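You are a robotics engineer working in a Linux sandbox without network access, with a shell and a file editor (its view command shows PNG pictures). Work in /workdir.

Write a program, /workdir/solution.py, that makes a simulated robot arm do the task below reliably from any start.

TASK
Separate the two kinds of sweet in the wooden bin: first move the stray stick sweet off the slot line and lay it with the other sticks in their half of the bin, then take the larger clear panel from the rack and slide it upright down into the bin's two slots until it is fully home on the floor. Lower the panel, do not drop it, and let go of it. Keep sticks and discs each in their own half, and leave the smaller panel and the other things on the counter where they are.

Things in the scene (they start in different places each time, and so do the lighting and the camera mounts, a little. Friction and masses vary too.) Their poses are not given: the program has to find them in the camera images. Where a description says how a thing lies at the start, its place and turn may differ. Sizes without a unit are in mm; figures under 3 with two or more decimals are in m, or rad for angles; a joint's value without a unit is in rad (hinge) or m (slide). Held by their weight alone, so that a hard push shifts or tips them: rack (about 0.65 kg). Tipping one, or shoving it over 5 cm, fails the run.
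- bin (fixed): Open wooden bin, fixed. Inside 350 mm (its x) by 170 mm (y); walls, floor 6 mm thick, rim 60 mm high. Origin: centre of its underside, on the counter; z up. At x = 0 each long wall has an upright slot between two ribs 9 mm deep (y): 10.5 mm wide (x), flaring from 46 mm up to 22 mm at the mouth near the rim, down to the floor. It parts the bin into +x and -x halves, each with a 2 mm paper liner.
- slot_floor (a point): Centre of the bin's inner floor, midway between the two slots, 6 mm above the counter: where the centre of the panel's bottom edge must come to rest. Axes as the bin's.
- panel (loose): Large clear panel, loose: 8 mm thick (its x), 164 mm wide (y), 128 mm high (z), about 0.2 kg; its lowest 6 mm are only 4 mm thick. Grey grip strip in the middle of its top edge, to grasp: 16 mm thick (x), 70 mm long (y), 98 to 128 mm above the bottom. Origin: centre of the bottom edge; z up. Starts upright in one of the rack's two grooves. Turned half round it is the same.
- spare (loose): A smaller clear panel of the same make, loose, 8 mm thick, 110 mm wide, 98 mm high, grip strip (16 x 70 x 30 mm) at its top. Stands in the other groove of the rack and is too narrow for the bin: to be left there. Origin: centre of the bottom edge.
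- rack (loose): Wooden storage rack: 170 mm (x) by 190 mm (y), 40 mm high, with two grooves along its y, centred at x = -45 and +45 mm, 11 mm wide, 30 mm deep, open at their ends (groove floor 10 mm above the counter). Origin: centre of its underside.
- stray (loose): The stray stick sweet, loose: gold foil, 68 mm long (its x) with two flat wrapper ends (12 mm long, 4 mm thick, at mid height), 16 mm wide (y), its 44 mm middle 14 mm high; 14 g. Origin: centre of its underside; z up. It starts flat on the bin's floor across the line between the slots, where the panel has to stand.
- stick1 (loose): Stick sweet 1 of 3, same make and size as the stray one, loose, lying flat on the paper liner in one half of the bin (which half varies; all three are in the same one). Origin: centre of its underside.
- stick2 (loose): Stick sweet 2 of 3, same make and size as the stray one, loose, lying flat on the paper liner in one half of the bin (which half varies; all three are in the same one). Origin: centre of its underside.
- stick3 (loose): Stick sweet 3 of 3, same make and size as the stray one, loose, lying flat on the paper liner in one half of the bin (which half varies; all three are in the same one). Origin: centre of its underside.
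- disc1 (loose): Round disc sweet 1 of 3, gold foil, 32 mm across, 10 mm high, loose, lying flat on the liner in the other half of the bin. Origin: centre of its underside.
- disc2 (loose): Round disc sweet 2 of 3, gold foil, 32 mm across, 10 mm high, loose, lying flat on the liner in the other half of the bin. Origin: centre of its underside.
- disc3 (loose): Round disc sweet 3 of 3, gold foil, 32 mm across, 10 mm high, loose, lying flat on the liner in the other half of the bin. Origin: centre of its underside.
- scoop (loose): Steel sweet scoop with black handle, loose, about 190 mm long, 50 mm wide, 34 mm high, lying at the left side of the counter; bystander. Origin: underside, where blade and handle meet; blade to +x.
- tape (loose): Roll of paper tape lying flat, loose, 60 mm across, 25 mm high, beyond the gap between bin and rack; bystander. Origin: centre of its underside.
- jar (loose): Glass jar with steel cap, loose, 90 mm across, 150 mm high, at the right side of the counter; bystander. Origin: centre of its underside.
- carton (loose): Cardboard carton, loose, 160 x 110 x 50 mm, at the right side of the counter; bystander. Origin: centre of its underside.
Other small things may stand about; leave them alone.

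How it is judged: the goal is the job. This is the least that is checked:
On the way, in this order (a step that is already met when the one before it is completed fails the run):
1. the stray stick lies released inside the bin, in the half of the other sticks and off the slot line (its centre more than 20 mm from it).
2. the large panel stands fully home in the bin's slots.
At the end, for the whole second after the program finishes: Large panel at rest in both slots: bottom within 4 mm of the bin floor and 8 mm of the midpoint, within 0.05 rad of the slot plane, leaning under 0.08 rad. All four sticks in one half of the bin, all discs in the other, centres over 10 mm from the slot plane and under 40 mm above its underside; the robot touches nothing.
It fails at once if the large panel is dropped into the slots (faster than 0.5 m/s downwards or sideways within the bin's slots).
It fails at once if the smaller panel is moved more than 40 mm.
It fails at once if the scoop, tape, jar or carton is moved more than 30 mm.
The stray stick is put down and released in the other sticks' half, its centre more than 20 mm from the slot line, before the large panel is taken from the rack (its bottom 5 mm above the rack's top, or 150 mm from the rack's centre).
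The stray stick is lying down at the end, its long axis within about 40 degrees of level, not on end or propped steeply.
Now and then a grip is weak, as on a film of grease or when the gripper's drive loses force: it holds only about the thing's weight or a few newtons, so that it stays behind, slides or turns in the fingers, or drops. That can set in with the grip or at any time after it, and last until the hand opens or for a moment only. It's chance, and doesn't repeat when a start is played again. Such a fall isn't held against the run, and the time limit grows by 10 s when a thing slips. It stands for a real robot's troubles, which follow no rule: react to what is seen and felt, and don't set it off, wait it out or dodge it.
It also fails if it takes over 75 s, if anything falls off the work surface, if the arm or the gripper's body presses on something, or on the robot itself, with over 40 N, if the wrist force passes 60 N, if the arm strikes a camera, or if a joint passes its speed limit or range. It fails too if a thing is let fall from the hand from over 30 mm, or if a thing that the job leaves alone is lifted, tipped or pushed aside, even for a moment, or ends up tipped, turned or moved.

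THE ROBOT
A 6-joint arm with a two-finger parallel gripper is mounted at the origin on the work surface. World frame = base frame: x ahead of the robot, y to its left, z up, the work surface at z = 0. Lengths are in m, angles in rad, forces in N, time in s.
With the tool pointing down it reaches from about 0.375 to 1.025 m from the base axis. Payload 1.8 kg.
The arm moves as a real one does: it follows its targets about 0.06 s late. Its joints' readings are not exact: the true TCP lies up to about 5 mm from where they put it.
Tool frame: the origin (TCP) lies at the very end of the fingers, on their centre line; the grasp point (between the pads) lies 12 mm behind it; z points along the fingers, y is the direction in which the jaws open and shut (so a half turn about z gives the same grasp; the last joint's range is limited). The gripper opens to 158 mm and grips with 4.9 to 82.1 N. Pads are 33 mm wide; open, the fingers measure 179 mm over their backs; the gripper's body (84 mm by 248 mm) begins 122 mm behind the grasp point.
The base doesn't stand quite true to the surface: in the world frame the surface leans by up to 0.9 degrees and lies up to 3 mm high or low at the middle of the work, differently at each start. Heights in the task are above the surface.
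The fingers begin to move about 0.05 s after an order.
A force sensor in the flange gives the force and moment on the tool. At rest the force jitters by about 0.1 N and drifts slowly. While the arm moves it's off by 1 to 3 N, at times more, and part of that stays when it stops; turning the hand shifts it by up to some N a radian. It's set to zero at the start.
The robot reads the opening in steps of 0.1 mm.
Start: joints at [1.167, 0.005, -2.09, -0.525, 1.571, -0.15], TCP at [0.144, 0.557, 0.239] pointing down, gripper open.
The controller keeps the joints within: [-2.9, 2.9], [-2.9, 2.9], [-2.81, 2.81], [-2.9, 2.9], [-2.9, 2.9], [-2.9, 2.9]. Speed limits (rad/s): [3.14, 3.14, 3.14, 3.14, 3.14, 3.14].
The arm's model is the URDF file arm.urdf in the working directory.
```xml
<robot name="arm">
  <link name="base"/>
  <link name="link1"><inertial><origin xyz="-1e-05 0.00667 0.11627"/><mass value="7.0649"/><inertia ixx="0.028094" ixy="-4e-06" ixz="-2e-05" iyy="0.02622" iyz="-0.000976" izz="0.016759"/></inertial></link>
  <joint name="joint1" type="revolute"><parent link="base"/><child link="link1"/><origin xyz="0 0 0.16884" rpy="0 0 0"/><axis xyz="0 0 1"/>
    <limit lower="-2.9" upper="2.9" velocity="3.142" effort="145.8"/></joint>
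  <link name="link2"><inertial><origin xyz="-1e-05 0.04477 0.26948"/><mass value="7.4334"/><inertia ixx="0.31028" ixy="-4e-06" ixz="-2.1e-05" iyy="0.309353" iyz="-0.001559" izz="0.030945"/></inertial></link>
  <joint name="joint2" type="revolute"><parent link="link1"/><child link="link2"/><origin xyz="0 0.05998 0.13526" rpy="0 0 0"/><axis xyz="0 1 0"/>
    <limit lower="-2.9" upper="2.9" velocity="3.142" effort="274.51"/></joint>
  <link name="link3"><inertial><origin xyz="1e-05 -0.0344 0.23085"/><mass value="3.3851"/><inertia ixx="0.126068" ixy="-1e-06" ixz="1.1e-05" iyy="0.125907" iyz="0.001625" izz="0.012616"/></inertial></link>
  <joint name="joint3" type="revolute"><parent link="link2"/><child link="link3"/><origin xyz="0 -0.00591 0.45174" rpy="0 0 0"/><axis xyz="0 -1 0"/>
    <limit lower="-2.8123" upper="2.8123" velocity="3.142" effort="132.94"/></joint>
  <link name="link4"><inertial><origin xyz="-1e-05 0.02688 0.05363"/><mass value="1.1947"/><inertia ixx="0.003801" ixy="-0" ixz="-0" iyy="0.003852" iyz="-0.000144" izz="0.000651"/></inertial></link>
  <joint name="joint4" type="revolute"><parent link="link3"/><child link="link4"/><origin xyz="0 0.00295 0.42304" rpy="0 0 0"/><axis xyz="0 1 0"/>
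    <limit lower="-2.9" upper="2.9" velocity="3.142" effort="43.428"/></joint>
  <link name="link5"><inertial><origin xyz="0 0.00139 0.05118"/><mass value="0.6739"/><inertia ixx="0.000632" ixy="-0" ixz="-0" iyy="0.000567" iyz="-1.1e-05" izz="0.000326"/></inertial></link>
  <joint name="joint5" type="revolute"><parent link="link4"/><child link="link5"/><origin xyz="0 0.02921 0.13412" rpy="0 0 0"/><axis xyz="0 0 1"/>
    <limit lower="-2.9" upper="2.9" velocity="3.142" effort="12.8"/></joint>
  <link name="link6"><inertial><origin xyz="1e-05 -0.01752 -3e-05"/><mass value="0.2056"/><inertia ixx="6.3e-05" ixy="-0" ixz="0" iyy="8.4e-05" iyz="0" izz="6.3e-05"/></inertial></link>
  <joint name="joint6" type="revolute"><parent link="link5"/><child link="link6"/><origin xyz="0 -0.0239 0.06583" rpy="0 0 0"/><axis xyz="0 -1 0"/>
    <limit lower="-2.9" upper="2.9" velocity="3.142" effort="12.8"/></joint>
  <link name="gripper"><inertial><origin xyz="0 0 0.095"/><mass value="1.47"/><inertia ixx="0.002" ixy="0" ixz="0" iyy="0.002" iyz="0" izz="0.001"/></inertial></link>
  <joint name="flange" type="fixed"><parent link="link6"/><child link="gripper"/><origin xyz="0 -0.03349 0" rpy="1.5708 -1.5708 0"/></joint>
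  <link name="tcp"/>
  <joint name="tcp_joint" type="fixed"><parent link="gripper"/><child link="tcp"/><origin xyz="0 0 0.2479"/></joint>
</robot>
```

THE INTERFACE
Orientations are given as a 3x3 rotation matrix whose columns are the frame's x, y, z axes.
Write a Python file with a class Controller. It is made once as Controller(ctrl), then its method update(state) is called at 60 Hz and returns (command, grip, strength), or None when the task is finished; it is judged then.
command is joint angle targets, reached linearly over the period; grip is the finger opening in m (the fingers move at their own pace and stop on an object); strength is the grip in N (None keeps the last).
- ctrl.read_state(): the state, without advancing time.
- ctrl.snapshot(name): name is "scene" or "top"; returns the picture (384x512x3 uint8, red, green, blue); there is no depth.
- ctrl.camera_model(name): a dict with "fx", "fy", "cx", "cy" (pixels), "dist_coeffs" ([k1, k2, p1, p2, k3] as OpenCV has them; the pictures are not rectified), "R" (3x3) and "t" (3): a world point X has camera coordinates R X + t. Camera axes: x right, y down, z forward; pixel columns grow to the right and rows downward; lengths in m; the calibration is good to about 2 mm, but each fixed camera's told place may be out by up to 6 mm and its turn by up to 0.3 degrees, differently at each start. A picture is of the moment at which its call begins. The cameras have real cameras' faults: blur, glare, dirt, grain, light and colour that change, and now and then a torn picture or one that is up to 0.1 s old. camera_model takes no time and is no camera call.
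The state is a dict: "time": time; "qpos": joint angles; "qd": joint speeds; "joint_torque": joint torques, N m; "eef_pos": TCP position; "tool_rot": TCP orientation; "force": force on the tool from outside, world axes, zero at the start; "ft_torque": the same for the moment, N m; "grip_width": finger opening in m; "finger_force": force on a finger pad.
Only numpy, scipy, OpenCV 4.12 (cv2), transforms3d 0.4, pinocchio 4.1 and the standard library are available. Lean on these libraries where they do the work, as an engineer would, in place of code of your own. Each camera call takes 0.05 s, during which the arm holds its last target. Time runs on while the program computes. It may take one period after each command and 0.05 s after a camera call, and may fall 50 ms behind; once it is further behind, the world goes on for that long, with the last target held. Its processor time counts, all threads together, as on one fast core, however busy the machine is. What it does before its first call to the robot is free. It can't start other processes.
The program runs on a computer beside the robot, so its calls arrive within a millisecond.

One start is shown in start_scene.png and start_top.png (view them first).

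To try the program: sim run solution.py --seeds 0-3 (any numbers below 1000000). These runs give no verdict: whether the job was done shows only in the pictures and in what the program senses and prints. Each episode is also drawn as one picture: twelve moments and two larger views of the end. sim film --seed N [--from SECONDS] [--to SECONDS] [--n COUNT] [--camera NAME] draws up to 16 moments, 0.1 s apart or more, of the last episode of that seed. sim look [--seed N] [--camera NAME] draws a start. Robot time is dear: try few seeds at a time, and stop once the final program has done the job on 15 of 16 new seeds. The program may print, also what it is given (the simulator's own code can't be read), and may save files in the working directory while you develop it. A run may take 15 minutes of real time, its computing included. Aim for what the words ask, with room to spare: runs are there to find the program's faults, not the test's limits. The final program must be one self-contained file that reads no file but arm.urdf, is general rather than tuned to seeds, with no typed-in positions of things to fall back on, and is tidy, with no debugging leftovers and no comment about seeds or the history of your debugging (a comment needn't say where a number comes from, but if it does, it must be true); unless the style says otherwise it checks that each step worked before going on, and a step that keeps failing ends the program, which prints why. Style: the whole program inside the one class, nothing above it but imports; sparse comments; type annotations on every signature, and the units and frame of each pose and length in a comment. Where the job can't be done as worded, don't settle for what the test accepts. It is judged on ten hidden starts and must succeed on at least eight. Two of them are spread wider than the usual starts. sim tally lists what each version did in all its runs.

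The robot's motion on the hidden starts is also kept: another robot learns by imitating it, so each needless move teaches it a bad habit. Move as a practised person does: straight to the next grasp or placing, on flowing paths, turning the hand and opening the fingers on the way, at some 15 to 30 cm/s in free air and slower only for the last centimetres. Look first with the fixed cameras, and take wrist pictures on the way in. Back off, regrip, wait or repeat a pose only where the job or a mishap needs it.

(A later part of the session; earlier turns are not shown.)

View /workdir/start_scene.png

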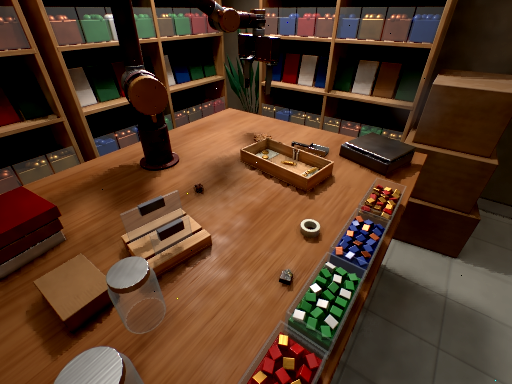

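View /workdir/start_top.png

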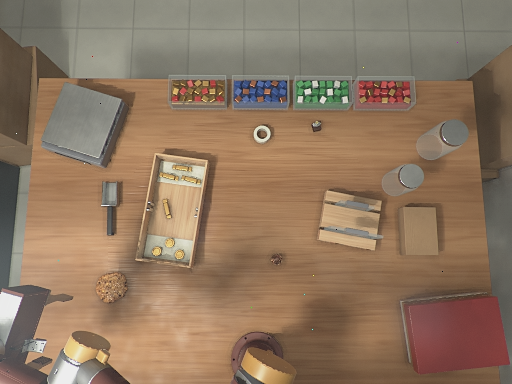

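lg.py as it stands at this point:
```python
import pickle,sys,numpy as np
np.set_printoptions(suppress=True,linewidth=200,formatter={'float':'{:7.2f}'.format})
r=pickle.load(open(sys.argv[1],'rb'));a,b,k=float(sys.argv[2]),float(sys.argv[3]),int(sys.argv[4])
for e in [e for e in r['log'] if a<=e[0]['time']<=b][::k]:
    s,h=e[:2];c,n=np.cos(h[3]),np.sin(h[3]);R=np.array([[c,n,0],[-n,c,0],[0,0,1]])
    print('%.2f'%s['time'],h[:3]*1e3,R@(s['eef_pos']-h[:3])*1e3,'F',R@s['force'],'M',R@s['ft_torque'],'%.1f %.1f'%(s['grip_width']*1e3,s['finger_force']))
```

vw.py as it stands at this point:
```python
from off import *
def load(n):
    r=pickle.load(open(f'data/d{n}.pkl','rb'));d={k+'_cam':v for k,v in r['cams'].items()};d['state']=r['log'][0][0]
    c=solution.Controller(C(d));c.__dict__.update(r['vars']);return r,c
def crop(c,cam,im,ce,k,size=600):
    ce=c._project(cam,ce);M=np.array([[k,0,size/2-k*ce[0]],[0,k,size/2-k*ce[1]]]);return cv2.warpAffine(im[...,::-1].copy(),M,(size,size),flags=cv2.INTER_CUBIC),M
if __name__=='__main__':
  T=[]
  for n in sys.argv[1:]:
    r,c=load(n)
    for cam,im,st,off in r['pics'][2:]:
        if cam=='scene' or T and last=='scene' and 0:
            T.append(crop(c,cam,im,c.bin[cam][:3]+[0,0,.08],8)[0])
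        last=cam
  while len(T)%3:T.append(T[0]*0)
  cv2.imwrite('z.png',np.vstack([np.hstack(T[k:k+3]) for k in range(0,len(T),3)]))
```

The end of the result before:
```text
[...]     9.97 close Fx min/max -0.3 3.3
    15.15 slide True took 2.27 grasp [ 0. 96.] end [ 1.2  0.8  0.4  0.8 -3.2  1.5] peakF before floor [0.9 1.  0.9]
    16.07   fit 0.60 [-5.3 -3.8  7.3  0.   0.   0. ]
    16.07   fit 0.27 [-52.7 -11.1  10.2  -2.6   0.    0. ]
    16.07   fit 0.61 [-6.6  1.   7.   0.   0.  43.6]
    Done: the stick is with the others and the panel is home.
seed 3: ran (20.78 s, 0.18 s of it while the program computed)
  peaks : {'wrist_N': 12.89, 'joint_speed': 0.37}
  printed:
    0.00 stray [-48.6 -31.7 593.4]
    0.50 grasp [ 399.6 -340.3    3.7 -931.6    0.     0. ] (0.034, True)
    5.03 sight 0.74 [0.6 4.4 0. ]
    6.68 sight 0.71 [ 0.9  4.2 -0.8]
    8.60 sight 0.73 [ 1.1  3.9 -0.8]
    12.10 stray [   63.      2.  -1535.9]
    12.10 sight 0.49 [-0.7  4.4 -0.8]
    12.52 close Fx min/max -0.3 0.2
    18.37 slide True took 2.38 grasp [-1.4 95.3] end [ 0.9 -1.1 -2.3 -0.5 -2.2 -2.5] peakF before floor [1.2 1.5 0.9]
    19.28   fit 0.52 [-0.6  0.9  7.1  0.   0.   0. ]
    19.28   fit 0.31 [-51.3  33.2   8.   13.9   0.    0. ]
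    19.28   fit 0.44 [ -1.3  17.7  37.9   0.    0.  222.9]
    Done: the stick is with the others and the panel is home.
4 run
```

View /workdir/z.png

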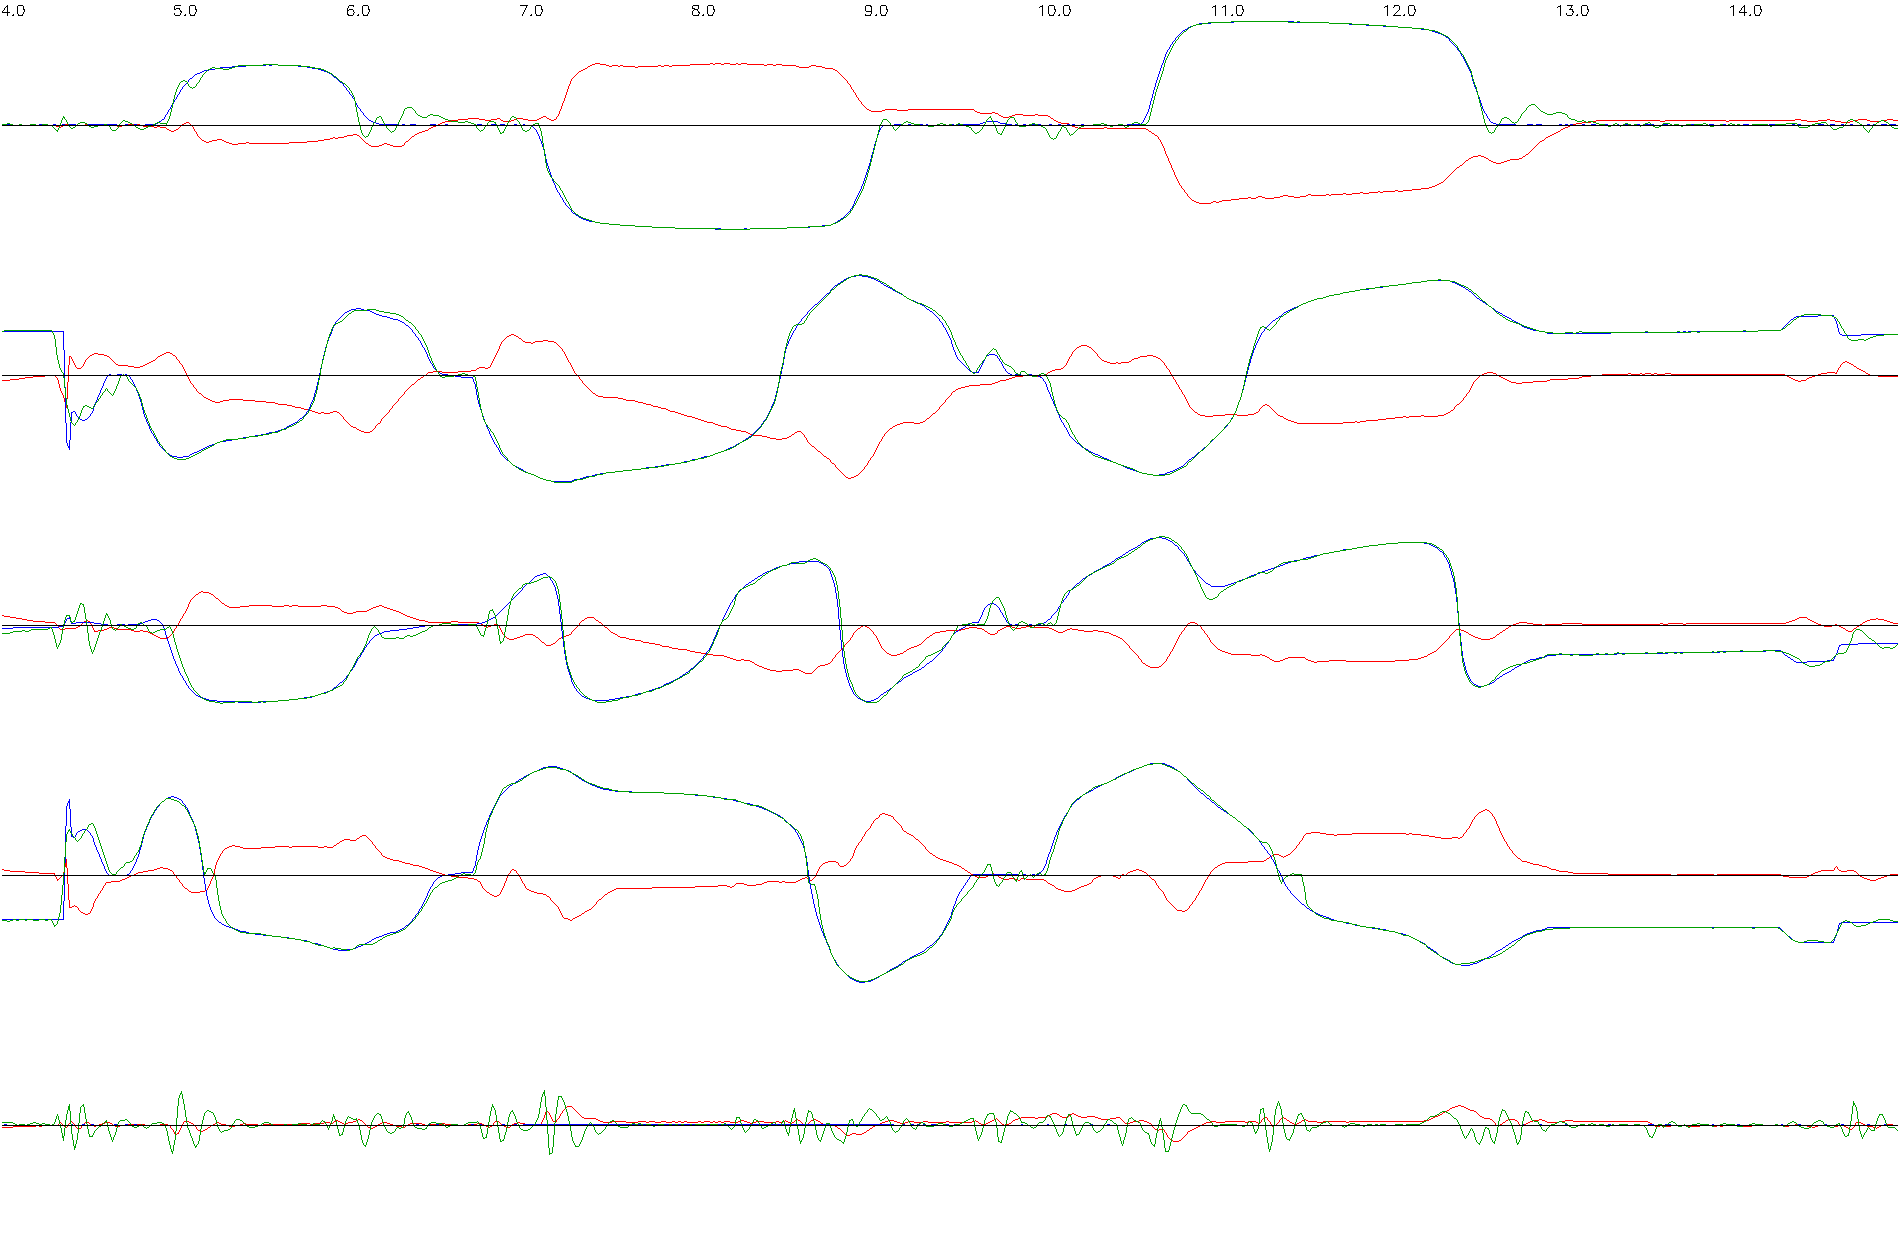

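```bash
cd /workdir; python3 lg.py data/d2.pkl 14.95 15.7 1; echo; python3 lg.py data/d3.pkl 18.2 18.7 2; echo;  python3 lg.py data/d1.pkl 4.5 5.0 2; python3 vw.py 0 1 2 3
```

View /workdir/z.png

```text
14.95 [ 545.91  179.44  108.08] [   0.01    0.33    1.69] F [  -0.23    0.07   -1.75] M [   0.01    0.00   -0.00] 15.9 44.5
14.97 [ 545.91  179.44  107.71] [  -0.04    0.29    1.64] F [  -0.33   -0.13   -1.62] M [  -0.00    0.01    0.00] 15.9 44.5
14.98 [ 545.91  179.44  107.34] [  -0.05    0.22    1.61] F [  -0.41   -0.22   -1.58] M [  -0.01    0.00   -0.00] 15.9 44.5
15.00 [ 545.91  179.44  106.98] [  -0.03    0.18    1.60] F [  -0.15    0.13   -1.69] M [  -0.02   -0.01    0.01] 15.9 44.5
15.02 [ 545.91  179.44  106.61] [  -0.03    0.13    1.57] F [  -0.26   -0.38   -1.84] M [  -0.02   -0.03   -0.01] 15.9 44.5
15.03 [ 545.91  179.44  106.24] [  -0.04    0.13    1.57] F [  -0.01   -0.48   -1.57] M [  -0.03   -0.02   -0.01] 15.9 44.5
15.05 [ 545.91  179.44  105.88] [  -0.03    0.19    1.58] F [   0.10    0.18   -1.62] M [  -0.02   -0.02   -0.00] 15.9 44.5
15.07 [ 545.91  179.44  105.51] [  -0.03    0.23    1.60] F [  -0.42    0.19   -1.26] M [  -0.00   -0.02    0.00] 15.9 44.5
15.08 [ 545.91  179.44  105.14] [  -0.01    0.24    1.62] F [  -1.78   -0.83    0.99] M [  -0.13    0.24    0.01] 15.8 44.5
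15.10 [ 545.85  179.44  105.14] [   0.32    0.23    1.50] F [  -2.55   -2.17    4.49] M [  -0.28    0.53    0.10] 15.8 44.5
15.12 [ 545.78  179.43  105.14] [   0.64    0.53    1.54] F [  -1.77   -0.99    2.19] M [  -0.03    0.34    0.04] 15.8 44.5
15.13 [ 545.75  179.44  105.14] [   1.00    0.75    1.55] F [  -0.59   -0.39    1.93] M [   0.09    0.17    0.03] 15.8 44.5
15.15 [ 545.75  179.44  106.61] [   1.30    0.80    0.00] F [  -1.74   -1.08    6.03] M [  -0.19    0.52    0.08] 15.8 44.5
15.17 [ 545.75  179.44  106.61] [   1.43    0.84   -0.01] F [  -1.87   -1.64    6.15] M [  -0.27    0.71    0.14] 15.8 44.5
15.18 [ 545.75  179.44  106.61] [   1.31    0.91    0.06] F [  -0.81   -0.38    2.15] M [   0.01    0.36    0.10] 15.8 44.5
15.20 [ 545.75  179.44  106.61] [   1.08    0.89    0.08] F [   0.14    0.67   -0.81] M [   0.22   -0.00   -0.00] 15.9 44.5
15.22 [ 545.75  179.44  106.61] [   0.81    0.61    0.10] F [  -0.01    0.45   -0.64] M [   0.05   -0.01   -0.01] 17.1 0.0
15.23 [ 545.75  179.44  106.61] [   0.56    0.28    0.22] F [  -0.27   -1.30   -0.84] M [  -0.18    0.03    0.00] 19.2 0.0
15.25 [ 545.75  179.44  106.61] [   0.41    0.38    0.48] F [  -1.22   -0.71   -0.67] M [  -0.10    0.11   -0.00] 22.4 0.0
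15.27 [ 545.75  179.44  106.61] [   0.51    0.66    0.79] F [  -1.20   -0.21    0.16] M [   0.01    0.13   -0.01] 26.1 0.0
15.28 [ 545.75  179.44  106.61] [   0.87    0.77    1.03] F [  -0.51    0.23    1.00] M [  -0.01    0.00    0.00] 29.9 0.0
15.30 [ 545.75  179.44  106.63] [   1.20    0.92    1.14] F [   0.86    0.87    1.05] M [   0.05   -0.12    0.01] 32.9 0.0
15.32 [ 545.75  179.44  106.68] [   1.25    0.95    1.03] F [   0.87    1.30    1.01] M [   0.14   -0.11    0.00] 35.0 0.0
15.33 [ 545.75  179.44  106.76] [   1.12    0.64    0.75] F [   0.39    0.87    0.75] M [   0.06   -0.09    0.01] 36.5 0.0
15.35 [ 545.75  179.44  106.91] [   0.87    0.17    0.31] F [  -0.01   -0.66   -0.08] M [  -0.12   -0.06    0.01] 37.5 0.0
15.37 [ 545.75  179.44  107.15] [   0.48   -0.07   -0.23] F [  -0.07   -0.92    0.21] M [  -0.17   -0.00    0.00] 38.3 0.0
15.38 [ 545.75  179.44  107.49] [   0.08    0.01   -0.81] F [  -0.53   -0.38   -0.47] M [  -0.10    0.06   -0.00] 38.8 0.0
15.40 [ 545.75  179.44  107.97] [  -0.20    0.19   -1.47] F [  -0.25    0.02   -0.02] M [  -0.01    0.05    0.00] 39.2 0.0
15.42 [ 545.75  179.44  108.58] [  -0.33    0.34   -2.14] F [   0.33    0.51   -0.32] M [   0.05    0.01    0.00] 39.4 0.0
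15.43 [ 545.75  179.44  109.37] [  -0.41    0.39   -2.88] F [   0.43    0.86    0.12] M [   0.09   -0.02   -0.01] 39.6 0.0
15.45 [ 545.75  179.44  110.32] [  -0.52    0.23   -3.78] F [   0.69    0.68    0.47] M [   0.09   -0.03    0.00] 39.7 0.0
15.47 [ 545.75  179.44  111.46] [  -0.69   -0.13   -4.80] F [   0.45    0.11    0.23] M [   0.01   -0.05    0.00] 39.8 0.0
15.48 [ 545.75  179.44  112.78] [  -0.90   -0.53   -5.94] F [   0.38   -0.70    0.02] M [  -0.06   -0.05   -0.00] 39.8 0.0
15.50 [ 545.75  179.44  114.28] [  -1.18   -0.78   -7.10] F [   0.02   -0.32   -0.78] M [  -0.10   -0.04    0.00] 39.9 0.0
15.52 [ 545.75  179.44  115.96] [  -1.53   -0.86   -8.23] F [   0.12   -0.82   -1.12] M [  -0.07   -0.02    0.00] 39.9 0.0
15.53 [ 545.75  179.44  117.81] [  -1.84   -0.84   -9.27] F [  -0.27   -0.56   -1.93] M [  -0.04   -0.01    0.00] 39.9 0.0
15.55 [ 545.75  179.44  119.81] [  -2.10   -0.76  -10.17] F [  -0.17    0.10   -1.75] M [  -0.00    0.01    0.00] 39.9 0.0
15.57 [ 545.75  179.44  121.97] [  -2.26   -0.66  -10.92] F [  -0.82    0.78   -1.56] M [   0.01    0.04   -0.00] 39.9 0.0
15.58 [ 545.75  179.44  124.25] [  -2.31   -0.61  -11.53] F [  -0.72    0.31   -2.06] M [   0.03    0.07    0.00] 39.9 0.0
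15.60 [ 545.75  179.44  126.64] [  -2.16   -0.60  -11.93] F [  -1.01   -0.38   -1.80] M [   0.00    0.05   -0.01] 40.0 0.0
15.62 [ 545.75  179.44  129.13] [  -1.88   -0.63  -12.18] F [  -0.05   -0.62   -1.34] M [  -0.01    0.03    0.00] 40.0 0.0
15.63 [ 545.75  179.44  131.69] [  -1.52   -0.61  -12.26] F [  -0.37   -0.21   -1.29] M [  -0.03    0.00   -0.00] 40.0 0.0
15.65 [ 545.75  179.44  134.31] [  -1.12   -0.55  -12.25] F [   0.55   -0.06   -1.10] M [  -0.04   -0.03   -0.00] 40.0 0.0
15.67 [ 545.75  179.44  136.96] [  -0.79   -0.42  -12.14] F [   1.08    0.37   -0.57] M [  -0.04   -0.06    0.00] 40.0 0.0
15.68 [ 545.75  179.44  139.60] [  -0.53   -0.21  -11.95] F [   0.91    0.14   -0.07] M [  -0.02   -0.05   -0.00] 40.0 0.0
15.70 [ 545.75  179.44  142.22] [  -0.37   -0.00  -11.72] F [   0.51    0.08    0.27] M [  -0.00   -0.04   -0.00] 40.0 0.0

18.20 [ 447.94 -303.97   96.73] [  -0.07   -0.25    1.58] F [   0.07   -0.90   -2.83] M [  -0.17   -0.05    0.01] 15.8 44.9
18.23 [ 447.94 -303.97   96.00] [  -0.05   -0.27    1.60] F [   0.04   -0.75   -2.97] M [  -0.15   -0.03    0.01] 15.8 44.9
18.27 [ 447.94 -303.97   95.26] [  -0.04   -0.26    1.59] F [   0.07   -0.44   -2.94] M [  -0.14   -0.04    0.01] 15.8 44.9
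18.30 [ 447.94 -303.97   94.53] [   0.00   -0.24    1.60] F [  -0.74    1.32   -0.59] M [   0.11    0.17    0.00] 15.8 44.9
18.33 [ 447.88 -303.86   94.57] [   0.42   -0.70    1.38] F [  -0.94    1.89    2.26] M [   0.12    0.33   -0.05] 15.8 44.9
18.37 [ 447.85 -303.84   95.89] [   0.85   -1.21    0.00] F [  -0.49    1.08    2.76] M [   0.07    0.23   -0.05] 15.8 44.9
18.40 [ 447.85 -303.84   95.89] [   0.87   -1.37   -0.00] F [  -0.23    0.38    1.70] M [  -0.01    0.07   -0.04] 15.8 44.9
18.43 [ 447.85 -303.84   95.89] [   0.39   -1.28    0.23] F [  -0.60   -1.12   -1.55] M [  -0.18    0.09    0.01] 16.9 0.0
18.47 [ 447.85 -303.84   95.89] [   0.28   -0.82    0.62] F [  -1.38    0.14   -1.45] M [  -0.01    0.12   -0.00] 22.3 0.0
18.50 [ 447.85 -303.84   95.89] [   0.80   -0.79    0.92] F [   0.31   -0.07   -0.64] M [  -0.06   -0.02    0.00] 29.9 0.0
18.53 [ 447.85 -303.84   95.95] [   0.84   -0.97    0.72] F [   1.52   -0.63   -0.98] M [  -0.12   -0.13    0.01] 35.0 0.0
18.57 [ 447.85 -303.84   96.19] [  -0.11   -1.01    0.07] F [  -0.81   -0.96   -1.13] M [  -0.18    0.13    0.00] 37.5 0.0
18.60 [ 447.85 -303.84   96.77] [  -0.39   -0.48   -0.89] F [  -1.25   -0.15   -1.89] M [  -0.11    0.15   -0.00] 38.7 0.0
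18.63 [ 447.85 -303.84   97.86] [   0.04    0.08   -2.05] F [   0.84    0.13   -1.81] M [  -0.02   -0.09    0.00] 39.4 0.0
18.67 [ 447.85 -303.84   99.60] [  -0.28    0.16   -3.71] F [   0.48    0.22   -1.67] M [  -0.09   -0.06    0.01] 39.7 0.0
18.70 [ 447.85 -303.84  102.06] [  -1.26    0.24   -5.92] F [  -1.35   -0.25   -2.76] M [  -0.16    0.09   -0.00] 39.8 0.0

4.50 [ 503.52 -243.86   18.49] [   0.82   -1.60    5.83] F [  -0.89   -3.15    0.02] M [  -0.00   -0.06   -0.01] 56.0 0.0
4.53 [ 503.52 -243.86   15.85] [   1.01   -1.40    4.98] F [  -0.85   -3.15   -0.72] M [   0.01   -0.06   -0.00] 56.0 0.0
4.57 [ 503.52 -243.86   13.58] [   1.24   -1.21    4.43] F [  -0.81   -2.97   -0.71] M [  -0.01   -0.04   -0.00] 56.0 0.0
4.60 [ 503.52 -243.86   11.63] [   1.61   -1.01    4.15] F [  -0.39   -3.16   -0.14] M [  -0.01   -0.06   -0.01] 56.0 0.0
4.63 [ 503.52 -243.86    9.95] [   1.95   -0.74    3.99] F [  -0.58   -2.71   -0.05] M [   0.00   -0.06   -0.00] 56.0 0.0
4.67 [ 503.52 -243.86    8.50] [   2.17   -0.54    3.79] F [  -0.26   -3.41   -0.02] M [   0.02   -0.08   -0.00] 56.0 0.0
4.70 [ 503.52 -243.86    7.25] [   2.22   -0.49    3.49] F [  -0.27   -3.67   -0.15] M [   0.01   -0.07   -0.00] 56.0 0.0
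4.73 [ 503.52 -243.86    6.16] [   2.14   -0.57    3.09] F [  -1.03   -3.66    1.79] M [  -0.04   -0.00   -0.00] 56.0 2.4
4.77 [ 503.52 -243.86   10.43] [   2.22   -0.50   -1.10] F [  -4.95   -6.80    6.22] M [  -0.67    0.80    0.02] 56.0 1.4
4.80 [ 503.52 -243.86   10.98] [   2.24   -0.46   -1.62] F [  -3.61   -5.40    6.29] M [  -0.73    0.72    0.03] 56.1 3.2
4.83 [ 503.52 -243.86   11.73] [   2.03   -0.50   -1.55] F [  -1.13   -2.38   -1.54] M [   0.13    0.04   -0.01] 55.2 0.0
4.87 [ 503.52 -243.86   12.48] [   2.77   -0.94   -0.58] F [  -0.02   -5.33    0.57] M [  -0.29   -0.12   -0.01] 52.0 0.0
4.90 [ 503.52 -243.86   13.03] [   2.94    0.31    0.20] F [  -0.73   -2.98    1.70] M [   0.09   -0.05    0.00] 46.4 0.0
4.93 [ 503.52 -243.86   13.23] [   2.76    0.67    0.42] F [  -0.02   -1.99    0.74] M [   0.18   -0.13    0.00] 38.9 0.0
4.97 [ 503.52 -243.86   13.23] [   2.08   -0.42    0.20] F [  -0.36   -4.19    0.04] M [  -0.04   -0.02   -0.00] 31.4 0.0
```

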